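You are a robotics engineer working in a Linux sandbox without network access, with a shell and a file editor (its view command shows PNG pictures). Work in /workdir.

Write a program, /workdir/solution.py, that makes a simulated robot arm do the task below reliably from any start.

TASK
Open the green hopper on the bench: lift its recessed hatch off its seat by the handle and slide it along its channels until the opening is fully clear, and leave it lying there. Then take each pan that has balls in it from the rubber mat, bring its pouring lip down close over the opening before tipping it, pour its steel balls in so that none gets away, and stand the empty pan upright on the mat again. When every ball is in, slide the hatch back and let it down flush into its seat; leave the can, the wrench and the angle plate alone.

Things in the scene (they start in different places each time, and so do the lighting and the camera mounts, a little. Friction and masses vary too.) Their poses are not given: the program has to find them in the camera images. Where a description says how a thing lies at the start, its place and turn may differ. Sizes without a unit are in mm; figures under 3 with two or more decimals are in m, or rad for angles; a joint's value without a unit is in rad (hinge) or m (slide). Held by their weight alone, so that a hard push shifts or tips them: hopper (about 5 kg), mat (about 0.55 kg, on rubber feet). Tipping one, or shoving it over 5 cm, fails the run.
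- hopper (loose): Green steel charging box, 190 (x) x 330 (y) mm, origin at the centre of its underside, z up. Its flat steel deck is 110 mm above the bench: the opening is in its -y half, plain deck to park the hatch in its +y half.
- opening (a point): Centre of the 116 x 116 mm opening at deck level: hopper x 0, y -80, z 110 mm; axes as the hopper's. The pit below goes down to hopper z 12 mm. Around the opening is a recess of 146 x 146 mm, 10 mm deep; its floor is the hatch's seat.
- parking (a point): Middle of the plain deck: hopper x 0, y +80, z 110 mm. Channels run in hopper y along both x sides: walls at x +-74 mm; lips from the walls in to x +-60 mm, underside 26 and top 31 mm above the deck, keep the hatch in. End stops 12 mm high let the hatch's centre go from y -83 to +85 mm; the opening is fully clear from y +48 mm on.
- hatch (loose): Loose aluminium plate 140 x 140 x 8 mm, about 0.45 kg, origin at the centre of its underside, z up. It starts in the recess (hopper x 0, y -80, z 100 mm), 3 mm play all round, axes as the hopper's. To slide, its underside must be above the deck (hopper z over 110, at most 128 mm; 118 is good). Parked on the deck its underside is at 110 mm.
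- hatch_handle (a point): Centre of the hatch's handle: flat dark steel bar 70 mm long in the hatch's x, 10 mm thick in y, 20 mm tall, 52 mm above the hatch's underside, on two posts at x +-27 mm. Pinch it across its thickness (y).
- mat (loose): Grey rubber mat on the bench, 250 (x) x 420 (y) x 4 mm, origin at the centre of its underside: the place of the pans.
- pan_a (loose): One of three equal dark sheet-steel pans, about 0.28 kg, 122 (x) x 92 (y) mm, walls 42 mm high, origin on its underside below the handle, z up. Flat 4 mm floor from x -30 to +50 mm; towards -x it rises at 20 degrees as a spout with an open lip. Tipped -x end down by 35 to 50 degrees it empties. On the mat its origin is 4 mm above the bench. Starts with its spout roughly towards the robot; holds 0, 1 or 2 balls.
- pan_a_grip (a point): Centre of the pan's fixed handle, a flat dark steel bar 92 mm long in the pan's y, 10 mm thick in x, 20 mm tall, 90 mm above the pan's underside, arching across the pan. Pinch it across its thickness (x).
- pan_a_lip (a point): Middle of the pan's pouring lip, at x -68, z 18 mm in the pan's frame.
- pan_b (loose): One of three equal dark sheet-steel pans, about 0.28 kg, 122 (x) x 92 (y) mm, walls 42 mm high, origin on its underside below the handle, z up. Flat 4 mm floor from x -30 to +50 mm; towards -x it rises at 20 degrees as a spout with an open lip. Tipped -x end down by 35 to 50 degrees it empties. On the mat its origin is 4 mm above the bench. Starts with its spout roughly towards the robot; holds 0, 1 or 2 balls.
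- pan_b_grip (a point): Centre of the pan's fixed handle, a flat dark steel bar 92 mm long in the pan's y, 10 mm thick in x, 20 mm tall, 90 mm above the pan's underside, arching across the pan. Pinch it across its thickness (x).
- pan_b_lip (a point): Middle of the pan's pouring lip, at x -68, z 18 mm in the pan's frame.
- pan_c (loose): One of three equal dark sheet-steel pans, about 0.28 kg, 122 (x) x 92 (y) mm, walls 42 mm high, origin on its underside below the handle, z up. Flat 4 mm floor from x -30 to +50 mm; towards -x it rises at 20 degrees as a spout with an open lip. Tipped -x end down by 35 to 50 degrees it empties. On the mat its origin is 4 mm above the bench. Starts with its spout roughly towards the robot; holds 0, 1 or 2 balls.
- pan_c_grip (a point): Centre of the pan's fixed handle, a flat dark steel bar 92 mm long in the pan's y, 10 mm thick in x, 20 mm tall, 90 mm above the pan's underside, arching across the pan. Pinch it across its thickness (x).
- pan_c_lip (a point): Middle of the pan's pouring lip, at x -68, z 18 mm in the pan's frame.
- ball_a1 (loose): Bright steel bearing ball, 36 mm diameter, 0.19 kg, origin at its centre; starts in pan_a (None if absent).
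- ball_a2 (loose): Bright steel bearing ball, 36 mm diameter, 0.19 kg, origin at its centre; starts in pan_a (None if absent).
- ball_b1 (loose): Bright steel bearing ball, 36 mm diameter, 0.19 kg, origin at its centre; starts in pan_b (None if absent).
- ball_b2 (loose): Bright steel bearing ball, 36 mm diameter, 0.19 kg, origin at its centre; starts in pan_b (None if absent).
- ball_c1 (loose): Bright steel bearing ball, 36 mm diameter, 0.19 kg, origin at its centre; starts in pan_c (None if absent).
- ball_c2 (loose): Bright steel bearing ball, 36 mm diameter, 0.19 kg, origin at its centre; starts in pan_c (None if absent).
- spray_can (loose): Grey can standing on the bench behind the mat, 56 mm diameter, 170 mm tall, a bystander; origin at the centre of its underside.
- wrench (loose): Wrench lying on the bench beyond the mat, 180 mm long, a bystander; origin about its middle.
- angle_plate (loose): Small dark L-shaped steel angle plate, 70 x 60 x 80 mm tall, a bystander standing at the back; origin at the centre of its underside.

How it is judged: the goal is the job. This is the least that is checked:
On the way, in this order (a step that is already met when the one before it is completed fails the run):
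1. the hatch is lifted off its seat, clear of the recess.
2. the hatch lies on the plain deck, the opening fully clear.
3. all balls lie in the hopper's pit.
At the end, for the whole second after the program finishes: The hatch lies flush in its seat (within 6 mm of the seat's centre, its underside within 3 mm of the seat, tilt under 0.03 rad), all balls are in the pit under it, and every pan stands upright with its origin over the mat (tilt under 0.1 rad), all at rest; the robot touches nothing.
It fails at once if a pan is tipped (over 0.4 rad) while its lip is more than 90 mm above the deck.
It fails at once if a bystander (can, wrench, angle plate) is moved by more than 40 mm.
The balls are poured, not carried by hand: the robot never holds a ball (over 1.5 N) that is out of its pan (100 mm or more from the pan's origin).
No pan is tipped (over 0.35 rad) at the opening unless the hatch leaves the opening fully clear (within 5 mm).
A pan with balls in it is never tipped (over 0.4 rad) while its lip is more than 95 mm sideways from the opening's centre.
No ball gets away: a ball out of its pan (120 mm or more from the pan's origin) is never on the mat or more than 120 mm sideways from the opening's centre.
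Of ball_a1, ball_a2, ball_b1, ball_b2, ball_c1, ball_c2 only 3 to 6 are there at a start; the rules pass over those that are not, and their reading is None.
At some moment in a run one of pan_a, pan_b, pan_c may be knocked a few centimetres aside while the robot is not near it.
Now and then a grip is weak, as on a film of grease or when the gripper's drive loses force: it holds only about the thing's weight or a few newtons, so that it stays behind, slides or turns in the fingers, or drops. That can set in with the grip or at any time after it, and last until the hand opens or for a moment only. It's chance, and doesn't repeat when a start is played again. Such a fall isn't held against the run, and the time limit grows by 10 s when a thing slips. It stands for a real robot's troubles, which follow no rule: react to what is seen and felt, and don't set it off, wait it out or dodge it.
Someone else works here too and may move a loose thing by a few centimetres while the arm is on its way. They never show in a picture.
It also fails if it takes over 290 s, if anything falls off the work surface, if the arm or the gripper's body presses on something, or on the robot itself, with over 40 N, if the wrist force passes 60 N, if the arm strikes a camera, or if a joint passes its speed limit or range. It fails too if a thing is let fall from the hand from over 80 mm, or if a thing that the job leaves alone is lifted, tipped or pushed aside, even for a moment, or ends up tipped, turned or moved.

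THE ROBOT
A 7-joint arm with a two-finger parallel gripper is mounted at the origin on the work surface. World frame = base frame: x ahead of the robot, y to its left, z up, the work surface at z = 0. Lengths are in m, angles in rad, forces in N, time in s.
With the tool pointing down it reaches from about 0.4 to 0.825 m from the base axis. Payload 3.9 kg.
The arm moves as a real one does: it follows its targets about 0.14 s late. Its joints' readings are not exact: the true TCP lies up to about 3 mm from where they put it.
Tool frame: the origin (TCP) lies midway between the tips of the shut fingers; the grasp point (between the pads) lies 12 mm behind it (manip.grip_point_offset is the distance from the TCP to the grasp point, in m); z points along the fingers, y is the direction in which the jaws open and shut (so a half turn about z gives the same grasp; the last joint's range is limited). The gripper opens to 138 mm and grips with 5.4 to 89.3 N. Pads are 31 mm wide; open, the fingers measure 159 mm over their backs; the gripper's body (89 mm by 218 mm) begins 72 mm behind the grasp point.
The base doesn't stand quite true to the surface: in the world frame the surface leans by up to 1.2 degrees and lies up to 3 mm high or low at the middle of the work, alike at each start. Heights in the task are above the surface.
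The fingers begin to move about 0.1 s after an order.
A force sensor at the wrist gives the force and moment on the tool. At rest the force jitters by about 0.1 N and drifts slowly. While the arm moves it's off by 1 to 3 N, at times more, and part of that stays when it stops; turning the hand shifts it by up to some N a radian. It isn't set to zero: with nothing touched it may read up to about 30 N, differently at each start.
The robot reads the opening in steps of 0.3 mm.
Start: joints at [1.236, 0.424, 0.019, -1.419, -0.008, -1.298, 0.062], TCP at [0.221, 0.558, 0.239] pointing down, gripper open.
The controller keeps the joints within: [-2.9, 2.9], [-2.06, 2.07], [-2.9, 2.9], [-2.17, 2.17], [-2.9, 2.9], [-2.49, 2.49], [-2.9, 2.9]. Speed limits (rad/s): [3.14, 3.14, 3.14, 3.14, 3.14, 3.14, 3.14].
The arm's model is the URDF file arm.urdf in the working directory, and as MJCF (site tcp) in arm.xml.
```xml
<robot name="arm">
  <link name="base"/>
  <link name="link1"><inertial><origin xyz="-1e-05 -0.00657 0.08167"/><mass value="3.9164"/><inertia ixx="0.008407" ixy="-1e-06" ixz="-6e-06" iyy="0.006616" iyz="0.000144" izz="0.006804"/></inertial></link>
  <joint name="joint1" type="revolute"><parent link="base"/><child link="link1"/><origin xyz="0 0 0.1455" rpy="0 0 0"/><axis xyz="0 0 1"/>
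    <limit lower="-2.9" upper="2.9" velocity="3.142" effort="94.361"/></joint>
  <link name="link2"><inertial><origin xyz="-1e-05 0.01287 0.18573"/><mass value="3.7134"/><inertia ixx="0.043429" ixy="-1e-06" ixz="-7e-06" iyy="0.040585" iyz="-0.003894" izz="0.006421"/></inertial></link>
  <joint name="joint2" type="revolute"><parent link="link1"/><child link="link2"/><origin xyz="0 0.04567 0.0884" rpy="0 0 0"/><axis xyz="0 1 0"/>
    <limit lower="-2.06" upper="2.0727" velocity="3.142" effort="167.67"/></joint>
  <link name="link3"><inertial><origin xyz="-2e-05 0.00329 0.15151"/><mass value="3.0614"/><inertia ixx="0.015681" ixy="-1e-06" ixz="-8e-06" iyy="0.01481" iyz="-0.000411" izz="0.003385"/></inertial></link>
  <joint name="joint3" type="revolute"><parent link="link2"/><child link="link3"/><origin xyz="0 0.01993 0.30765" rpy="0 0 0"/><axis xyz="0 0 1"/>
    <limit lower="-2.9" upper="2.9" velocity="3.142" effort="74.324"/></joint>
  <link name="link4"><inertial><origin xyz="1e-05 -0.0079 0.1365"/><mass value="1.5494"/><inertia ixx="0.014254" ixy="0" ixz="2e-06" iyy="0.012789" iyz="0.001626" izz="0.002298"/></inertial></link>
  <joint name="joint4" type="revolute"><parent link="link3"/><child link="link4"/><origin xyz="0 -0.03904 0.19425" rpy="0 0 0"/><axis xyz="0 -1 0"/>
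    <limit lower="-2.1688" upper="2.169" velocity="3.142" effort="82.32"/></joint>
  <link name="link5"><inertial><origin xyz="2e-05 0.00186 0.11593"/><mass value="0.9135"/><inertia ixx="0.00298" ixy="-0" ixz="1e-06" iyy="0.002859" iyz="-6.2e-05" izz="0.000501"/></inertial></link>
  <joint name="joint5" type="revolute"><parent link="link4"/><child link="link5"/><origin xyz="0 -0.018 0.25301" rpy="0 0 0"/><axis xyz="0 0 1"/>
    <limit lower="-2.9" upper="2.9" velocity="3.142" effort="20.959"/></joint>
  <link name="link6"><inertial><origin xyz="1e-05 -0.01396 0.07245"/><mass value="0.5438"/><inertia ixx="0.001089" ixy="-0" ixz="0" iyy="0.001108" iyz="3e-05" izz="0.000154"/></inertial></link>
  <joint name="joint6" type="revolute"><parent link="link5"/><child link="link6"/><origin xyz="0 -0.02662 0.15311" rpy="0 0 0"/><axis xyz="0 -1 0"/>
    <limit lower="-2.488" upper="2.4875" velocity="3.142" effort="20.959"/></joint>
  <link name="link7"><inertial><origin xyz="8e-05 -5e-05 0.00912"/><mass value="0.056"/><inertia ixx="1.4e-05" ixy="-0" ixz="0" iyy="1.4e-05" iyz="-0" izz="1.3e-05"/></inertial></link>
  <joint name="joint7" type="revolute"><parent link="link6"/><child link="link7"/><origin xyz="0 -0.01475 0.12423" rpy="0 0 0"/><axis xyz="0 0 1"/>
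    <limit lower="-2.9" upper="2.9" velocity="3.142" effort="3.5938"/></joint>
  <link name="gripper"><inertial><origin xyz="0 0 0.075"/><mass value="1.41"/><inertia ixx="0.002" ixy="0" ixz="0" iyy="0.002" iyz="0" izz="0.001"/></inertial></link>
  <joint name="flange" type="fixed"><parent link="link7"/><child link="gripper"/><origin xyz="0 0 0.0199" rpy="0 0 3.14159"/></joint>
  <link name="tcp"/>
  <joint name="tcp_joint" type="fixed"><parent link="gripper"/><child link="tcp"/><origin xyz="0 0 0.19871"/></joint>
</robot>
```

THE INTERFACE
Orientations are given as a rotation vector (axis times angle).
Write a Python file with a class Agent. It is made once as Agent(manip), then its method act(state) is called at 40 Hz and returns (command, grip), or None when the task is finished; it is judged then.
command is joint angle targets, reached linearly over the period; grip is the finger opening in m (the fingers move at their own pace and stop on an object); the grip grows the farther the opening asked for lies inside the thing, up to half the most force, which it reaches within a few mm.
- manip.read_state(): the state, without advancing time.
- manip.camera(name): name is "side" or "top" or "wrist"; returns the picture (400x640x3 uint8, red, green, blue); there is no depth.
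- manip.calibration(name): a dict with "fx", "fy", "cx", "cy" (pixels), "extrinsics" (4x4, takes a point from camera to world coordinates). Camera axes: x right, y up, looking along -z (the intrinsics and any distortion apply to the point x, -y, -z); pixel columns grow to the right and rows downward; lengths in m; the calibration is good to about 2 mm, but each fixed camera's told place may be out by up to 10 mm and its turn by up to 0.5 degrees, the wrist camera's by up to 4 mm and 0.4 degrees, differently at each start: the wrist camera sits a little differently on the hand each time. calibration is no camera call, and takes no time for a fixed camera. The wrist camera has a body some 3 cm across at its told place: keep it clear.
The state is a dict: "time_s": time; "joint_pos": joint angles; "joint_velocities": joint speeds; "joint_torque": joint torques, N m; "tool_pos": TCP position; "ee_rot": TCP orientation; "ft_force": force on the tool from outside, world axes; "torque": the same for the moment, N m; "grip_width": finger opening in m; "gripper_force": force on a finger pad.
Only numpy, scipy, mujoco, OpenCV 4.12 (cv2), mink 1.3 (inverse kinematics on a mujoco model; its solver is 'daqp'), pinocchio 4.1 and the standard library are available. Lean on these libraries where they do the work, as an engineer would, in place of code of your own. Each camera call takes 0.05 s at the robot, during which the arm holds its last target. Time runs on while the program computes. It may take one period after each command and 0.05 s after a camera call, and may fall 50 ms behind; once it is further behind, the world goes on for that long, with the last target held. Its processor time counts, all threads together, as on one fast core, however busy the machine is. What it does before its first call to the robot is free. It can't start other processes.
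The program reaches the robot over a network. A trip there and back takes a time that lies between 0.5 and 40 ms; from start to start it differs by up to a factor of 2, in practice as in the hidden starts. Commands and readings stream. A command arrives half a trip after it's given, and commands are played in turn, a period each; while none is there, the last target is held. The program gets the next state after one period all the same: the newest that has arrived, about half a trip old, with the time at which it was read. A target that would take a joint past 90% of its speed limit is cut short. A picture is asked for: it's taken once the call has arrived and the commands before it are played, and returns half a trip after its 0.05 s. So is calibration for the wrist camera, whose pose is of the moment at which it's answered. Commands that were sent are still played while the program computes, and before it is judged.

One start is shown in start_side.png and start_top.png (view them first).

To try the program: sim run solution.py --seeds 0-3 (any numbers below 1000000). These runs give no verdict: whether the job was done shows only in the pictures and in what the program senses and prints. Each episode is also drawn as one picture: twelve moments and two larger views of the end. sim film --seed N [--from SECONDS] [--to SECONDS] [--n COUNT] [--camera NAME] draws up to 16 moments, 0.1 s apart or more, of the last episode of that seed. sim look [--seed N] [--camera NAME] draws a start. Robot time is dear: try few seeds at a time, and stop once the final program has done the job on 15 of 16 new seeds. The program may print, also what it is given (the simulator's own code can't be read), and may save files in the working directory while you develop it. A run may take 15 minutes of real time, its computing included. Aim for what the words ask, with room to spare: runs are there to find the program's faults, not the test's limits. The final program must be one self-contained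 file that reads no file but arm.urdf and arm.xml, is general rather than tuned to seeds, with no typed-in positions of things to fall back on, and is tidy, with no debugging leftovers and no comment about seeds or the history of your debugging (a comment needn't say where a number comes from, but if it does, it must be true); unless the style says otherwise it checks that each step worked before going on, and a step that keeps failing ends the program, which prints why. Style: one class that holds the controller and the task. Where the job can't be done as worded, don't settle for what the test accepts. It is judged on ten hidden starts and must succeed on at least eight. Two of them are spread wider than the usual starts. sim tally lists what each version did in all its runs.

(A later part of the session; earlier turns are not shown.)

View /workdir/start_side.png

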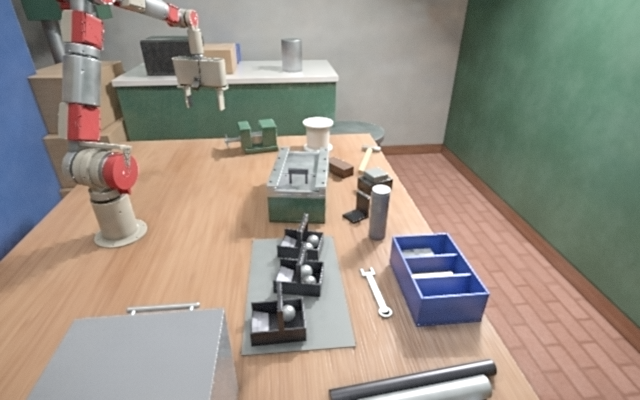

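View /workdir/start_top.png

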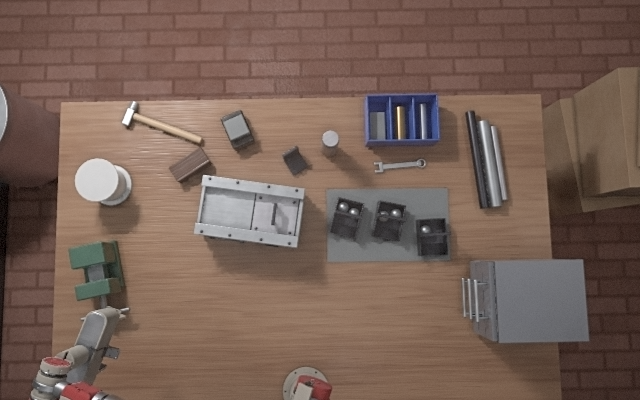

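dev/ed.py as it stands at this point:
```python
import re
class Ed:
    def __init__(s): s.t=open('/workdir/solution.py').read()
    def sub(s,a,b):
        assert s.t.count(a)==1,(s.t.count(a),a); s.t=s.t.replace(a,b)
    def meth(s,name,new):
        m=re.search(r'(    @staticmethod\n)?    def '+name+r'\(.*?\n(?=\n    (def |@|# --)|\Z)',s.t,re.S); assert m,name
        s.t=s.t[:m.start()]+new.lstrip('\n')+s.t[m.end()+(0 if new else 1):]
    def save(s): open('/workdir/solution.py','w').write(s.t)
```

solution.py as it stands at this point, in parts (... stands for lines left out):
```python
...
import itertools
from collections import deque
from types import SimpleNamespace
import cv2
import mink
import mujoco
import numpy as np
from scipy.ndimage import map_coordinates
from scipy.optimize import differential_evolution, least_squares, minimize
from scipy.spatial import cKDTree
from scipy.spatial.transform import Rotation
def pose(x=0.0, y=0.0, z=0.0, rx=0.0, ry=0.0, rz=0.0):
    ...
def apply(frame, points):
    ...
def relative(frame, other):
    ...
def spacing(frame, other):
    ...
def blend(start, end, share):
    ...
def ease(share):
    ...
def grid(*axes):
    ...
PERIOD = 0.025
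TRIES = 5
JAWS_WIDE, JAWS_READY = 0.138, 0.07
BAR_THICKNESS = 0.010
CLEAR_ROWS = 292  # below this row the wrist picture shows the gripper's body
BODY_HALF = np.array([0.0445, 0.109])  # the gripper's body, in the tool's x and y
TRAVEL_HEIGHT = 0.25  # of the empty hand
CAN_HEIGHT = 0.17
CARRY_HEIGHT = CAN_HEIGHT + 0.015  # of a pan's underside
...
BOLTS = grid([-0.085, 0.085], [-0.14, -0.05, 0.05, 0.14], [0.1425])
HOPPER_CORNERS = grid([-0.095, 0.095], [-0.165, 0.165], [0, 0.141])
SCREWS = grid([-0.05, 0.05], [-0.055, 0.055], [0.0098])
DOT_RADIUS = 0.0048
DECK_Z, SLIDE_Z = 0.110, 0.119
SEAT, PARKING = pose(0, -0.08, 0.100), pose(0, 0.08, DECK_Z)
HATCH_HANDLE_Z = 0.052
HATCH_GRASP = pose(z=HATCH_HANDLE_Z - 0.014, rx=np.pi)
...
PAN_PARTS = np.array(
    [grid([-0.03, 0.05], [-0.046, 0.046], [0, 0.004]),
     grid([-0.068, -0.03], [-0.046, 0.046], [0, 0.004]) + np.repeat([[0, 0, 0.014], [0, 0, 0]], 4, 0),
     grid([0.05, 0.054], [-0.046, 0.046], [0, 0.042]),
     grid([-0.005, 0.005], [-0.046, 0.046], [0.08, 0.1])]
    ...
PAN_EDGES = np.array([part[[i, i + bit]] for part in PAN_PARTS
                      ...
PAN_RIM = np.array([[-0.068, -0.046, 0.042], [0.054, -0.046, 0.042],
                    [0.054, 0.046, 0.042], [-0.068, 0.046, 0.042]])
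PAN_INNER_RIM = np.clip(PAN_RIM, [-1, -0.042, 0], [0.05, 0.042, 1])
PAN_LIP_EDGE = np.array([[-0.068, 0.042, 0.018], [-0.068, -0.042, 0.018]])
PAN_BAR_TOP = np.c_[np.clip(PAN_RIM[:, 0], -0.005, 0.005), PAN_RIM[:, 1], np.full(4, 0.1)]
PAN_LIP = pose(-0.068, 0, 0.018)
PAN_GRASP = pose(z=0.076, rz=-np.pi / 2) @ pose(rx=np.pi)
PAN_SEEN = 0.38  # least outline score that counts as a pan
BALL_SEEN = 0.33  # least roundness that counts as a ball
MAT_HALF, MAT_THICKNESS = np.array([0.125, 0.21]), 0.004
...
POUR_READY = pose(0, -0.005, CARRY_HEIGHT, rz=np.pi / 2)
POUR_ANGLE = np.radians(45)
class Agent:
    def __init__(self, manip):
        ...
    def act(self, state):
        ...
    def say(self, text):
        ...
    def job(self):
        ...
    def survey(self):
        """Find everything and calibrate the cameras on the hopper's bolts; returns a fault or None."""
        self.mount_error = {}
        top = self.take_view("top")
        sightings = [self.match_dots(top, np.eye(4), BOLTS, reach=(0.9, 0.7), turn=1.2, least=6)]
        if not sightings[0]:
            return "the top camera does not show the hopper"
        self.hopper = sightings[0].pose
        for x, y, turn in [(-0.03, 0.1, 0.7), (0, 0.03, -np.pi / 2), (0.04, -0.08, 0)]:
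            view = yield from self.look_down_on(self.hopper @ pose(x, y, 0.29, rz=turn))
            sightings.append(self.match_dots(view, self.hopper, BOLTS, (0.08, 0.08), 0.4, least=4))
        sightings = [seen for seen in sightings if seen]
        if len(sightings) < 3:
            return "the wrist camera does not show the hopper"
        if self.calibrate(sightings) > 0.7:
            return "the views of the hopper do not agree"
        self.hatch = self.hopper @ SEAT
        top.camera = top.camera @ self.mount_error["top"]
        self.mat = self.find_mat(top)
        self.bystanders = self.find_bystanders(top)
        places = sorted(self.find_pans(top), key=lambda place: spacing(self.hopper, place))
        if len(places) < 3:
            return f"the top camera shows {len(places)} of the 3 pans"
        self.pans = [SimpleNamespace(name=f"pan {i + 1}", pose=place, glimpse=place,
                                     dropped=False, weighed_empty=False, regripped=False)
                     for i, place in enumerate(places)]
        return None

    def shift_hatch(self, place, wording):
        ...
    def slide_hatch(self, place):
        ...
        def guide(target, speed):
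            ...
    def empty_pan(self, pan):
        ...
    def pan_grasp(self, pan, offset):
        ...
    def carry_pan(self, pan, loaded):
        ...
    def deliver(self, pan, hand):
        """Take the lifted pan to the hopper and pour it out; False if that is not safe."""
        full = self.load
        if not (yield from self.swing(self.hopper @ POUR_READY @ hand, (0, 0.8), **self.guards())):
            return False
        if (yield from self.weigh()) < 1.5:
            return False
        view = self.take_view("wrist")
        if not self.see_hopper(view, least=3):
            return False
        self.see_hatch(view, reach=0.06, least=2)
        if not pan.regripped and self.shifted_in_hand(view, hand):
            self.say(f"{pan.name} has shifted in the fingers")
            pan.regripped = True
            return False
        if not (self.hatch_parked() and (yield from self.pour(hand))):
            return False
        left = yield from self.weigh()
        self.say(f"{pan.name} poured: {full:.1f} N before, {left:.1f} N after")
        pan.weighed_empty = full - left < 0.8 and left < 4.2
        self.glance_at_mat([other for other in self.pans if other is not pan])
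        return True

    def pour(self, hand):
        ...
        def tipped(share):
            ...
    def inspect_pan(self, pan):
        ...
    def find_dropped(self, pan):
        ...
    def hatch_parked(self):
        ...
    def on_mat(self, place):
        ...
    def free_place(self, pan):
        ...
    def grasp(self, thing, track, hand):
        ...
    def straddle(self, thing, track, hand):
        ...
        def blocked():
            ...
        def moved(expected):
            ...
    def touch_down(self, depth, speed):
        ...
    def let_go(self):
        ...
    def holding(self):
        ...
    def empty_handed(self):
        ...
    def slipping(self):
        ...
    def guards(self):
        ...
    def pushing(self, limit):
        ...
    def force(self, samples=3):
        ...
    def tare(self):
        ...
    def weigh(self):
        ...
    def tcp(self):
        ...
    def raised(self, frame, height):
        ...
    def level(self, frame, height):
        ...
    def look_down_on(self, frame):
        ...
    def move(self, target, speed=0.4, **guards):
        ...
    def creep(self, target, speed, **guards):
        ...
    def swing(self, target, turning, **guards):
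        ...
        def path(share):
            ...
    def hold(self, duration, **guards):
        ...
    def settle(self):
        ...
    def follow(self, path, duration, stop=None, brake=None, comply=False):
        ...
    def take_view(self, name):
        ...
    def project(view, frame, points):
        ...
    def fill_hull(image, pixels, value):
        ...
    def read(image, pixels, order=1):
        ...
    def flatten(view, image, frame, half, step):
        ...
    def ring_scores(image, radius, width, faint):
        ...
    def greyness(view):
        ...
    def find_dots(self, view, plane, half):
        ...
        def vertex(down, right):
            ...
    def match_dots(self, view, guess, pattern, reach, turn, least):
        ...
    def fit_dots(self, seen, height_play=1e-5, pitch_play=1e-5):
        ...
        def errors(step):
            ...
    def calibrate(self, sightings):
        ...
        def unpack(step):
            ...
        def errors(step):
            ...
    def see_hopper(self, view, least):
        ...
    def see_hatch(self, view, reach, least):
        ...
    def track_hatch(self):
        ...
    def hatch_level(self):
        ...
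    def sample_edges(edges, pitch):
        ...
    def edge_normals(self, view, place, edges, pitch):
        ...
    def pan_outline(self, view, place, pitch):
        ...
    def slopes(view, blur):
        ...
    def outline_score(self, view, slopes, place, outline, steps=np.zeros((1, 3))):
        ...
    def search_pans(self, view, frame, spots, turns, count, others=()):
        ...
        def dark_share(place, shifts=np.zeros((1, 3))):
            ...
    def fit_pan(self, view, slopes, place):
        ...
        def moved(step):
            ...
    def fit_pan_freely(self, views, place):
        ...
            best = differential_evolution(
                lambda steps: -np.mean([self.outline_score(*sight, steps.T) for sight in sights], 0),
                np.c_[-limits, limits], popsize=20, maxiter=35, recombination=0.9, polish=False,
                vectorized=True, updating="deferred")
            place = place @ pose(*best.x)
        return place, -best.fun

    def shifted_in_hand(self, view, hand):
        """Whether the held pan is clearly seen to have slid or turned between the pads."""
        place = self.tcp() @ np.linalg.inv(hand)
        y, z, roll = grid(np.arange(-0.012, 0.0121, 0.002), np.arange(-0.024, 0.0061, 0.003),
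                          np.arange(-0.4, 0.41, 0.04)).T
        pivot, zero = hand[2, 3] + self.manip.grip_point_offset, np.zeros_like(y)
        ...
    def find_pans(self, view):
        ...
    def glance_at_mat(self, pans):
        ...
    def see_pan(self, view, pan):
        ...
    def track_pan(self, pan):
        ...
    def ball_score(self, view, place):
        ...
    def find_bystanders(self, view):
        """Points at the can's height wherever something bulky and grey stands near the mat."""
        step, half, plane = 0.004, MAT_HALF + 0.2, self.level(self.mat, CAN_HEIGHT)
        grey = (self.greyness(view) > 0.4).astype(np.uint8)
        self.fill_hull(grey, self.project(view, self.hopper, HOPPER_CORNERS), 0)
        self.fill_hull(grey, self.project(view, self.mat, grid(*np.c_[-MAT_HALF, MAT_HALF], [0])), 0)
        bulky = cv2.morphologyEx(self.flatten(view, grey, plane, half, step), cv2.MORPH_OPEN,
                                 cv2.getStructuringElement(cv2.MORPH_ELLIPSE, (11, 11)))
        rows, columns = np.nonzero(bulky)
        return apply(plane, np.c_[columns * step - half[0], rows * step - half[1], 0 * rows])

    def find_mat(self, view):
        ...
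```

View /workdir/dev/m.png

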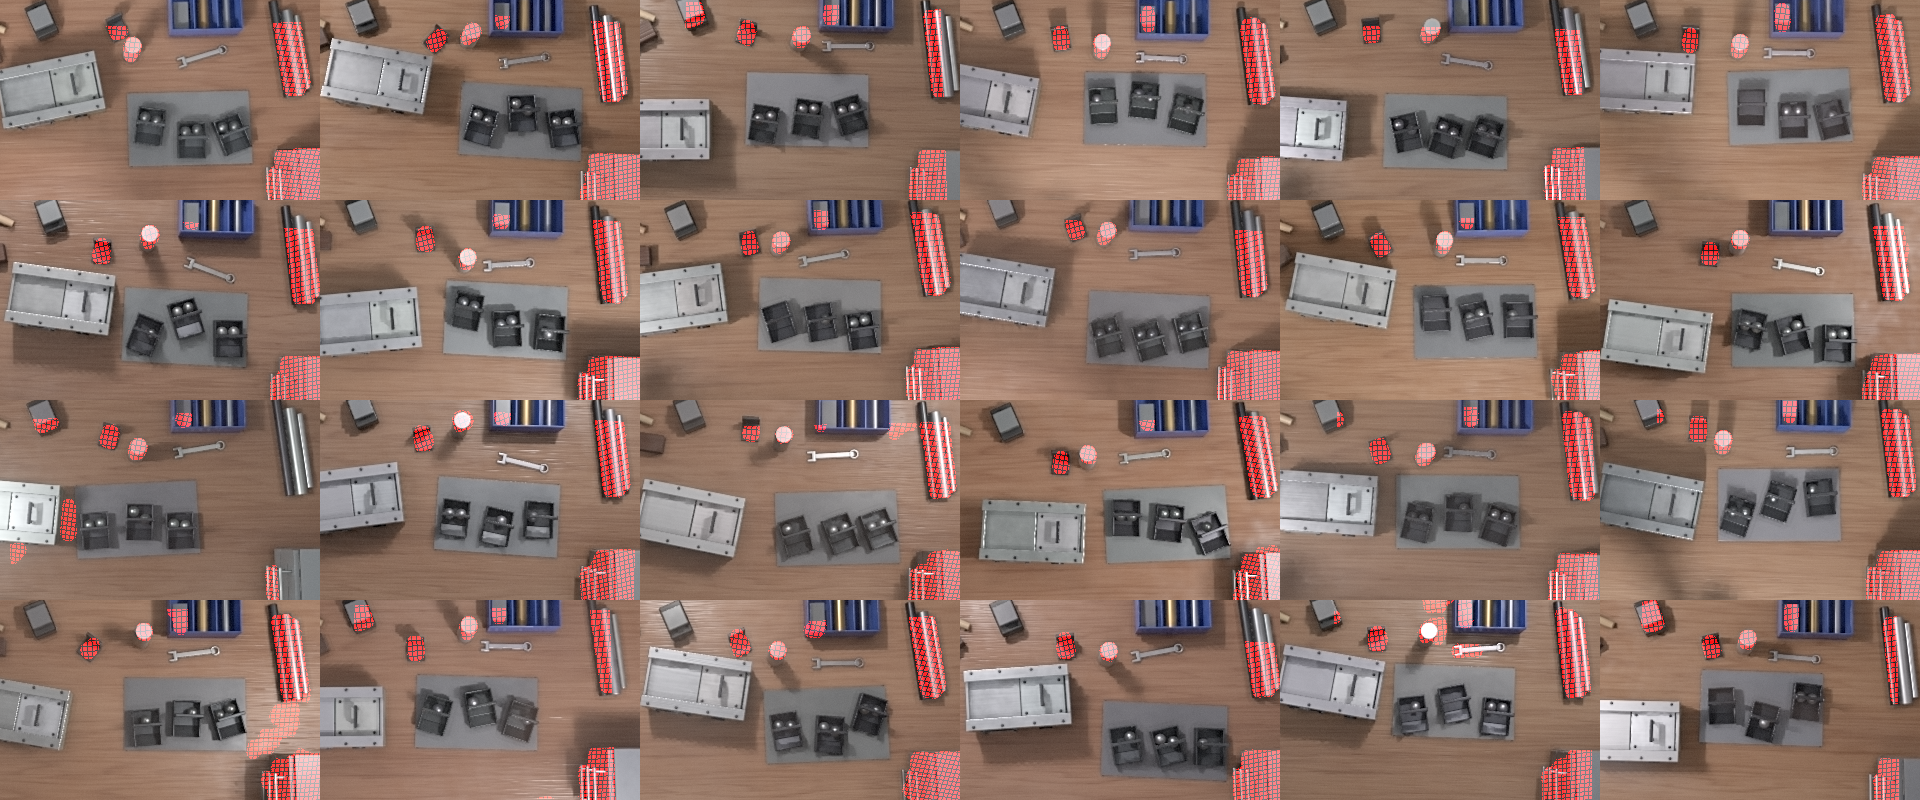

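```bash
cd /workdir; cat > dev/e6.py <<'E'
from ed import Ed
e=Ed()
e.meth('shifted_in_hand','')
e.sub('''        if not pan.regripped and self.shifted_in_hand(view, hand):
            self.say(f"{pan.name} has shifted in the fingers")
            pan.regripped = True
            return False
''','')
e.sub(', regripped=False','')
e.sub('stands near the mat','stands behind the mat')
e.sub('0.004, MAT_HALF + 0.2, self.level(self.mat, CAN_HEIGHT)','0.004, (0.12, 0.4), self.level(self.mat @ pose(0.22), CAN_HEIGHT)')
e.save()
E
python3 dev/e6.py
cat > dev/inj.py <<'E'

Logged = Agent
class Agent(Logged):
    k = 0; t0 = None
    def act(s, st):
        r = super().act(st)
        if r is None or s.k >= len(PLAN): return r
        pat, delay, dur, w = PLAN[s.k]
        if s.t0 is None and pat in '/'.join(s.names): s.t0 = st['time_s'] + delay
        if s.t0 is not None and st['time_s'] > s.t0:
            if st['time_s'] > s.t0 + dur: s.say('INJECTED %s at %.1f' % (pat, s.t0)); s.k += 1; s.t0 = None
            return r[0], max(w, r[1])
        return r
E
mk(){ (cat solution.py dev/tail.py; echo "PLAN=$2"; cat dev/inj.py) > $1; }
mk injA.py "[('slide_hatch',4.2,.3,.014),('carry_pan',0.1,.6,.014),('carry_pan/swing',3.6,.3,.014),('slide_hatch',4.4,.3,.014)]"
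mk injB.py "[('deliver/swing',0.2,.3,.014),('deliver/swing',1.2,.3,.0095),('carry_pan/swing',0,.3,.014)]"
sim run injA.py --seeds 16; sim run injB.py --seeds 12
```

```text
seed 16: ran (223.96 s, 10.61 s of it while the program computed)
  peaks (forces smoothed over 0.04 s; joint_speed as a share of its limit): {'wrist_N': 10.79, 'joint_speed': 0.61}
  printed:
    LOG 14a2
      22.6 s  INJECTED slide_hatch at 22.3
      22.9 s  the hatch slipped or caught
      39.6 s  the hatch is parked
      48.1 s  INJECTED carry_pan at 47.5
      48.2 s  pan 1 did not come up firmly
      57.2 s  the grip is not firm
      65.5 s  the grip is not firm
      88.7 s  pan 1 poured: 6.9 N before, 3.1 N after
      92.6 s  INJECTED carry_pan/swing at 92.2
      93.3 s  pan 1 slipped or did not reach the mat
     106.1 s  pan 1 stands empty on the mat
     129.9 s  pan 2 poured: 6.7 N before, 2.6 N after
     143.3 s  pan 2 stands empty on the mat
     167.0 s  pan 3 poured: 5.1 N before, 3.4 N after
     179.7 s  pan 3 stands empty on the mat
     193.9 s  INJECTED slide_hatch at 193.6
     194.3 s  the hatch slipped or caught
     202.1 s  the grip is not firm
     218.7 s  the hatch is flush in its seat
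     221.0 s  done
seed 16 drawn, picture: /workdir/pics/film_11_16.png
1 run
seed 12: ran (211.83 s, 13.53 s of it while the program computed)
  peaks (forces smoothed over 0.04 s; joint_speed as a share of its limit): {'wrist_N': 9.8, 'joint_speed': 0.6}; upsets: ['pan_a knocked at 16.2 s']
  printed:
    LOG 66a4
      27.7 s  the hatch is parked
      32.2 s  the handle has moved
      42.2 s  INJECTED deliver/swing at 41.9
      42.5 s  pouring pan 1 was broken off
      42.5 s  pan 1 slipped or did not reach the mat
      43.7 s  INJECTED deliver/swing at 43.4
      73.5 s  pan 1 poured: 7.4 N before, 3.7 N after
      74.2 s  INJECTED carry_pan/swing at 73.5
      79.8 s  pan 1 slipped or did not reach the mat
     110.7 s  pan 1 stands empty on the mat
     115.0 s  the handle has moved
     135.1 s  pan 2 poured: 7.3 N before, 3.5 N after
     147.5 s  pan 2 stands empty on the mat
     152.1 s  the handle has moved
     172.6 s  pan 3 poured: 7.0 N before, 3.2 N after
     185.8 s  pan 3 stands empty on the mat
     207.2 s  the hatch is flush in its seat
     209.5 s  done
seed 12 drawn, picture: /workdir/pics/film_12_12.png
1 run
```

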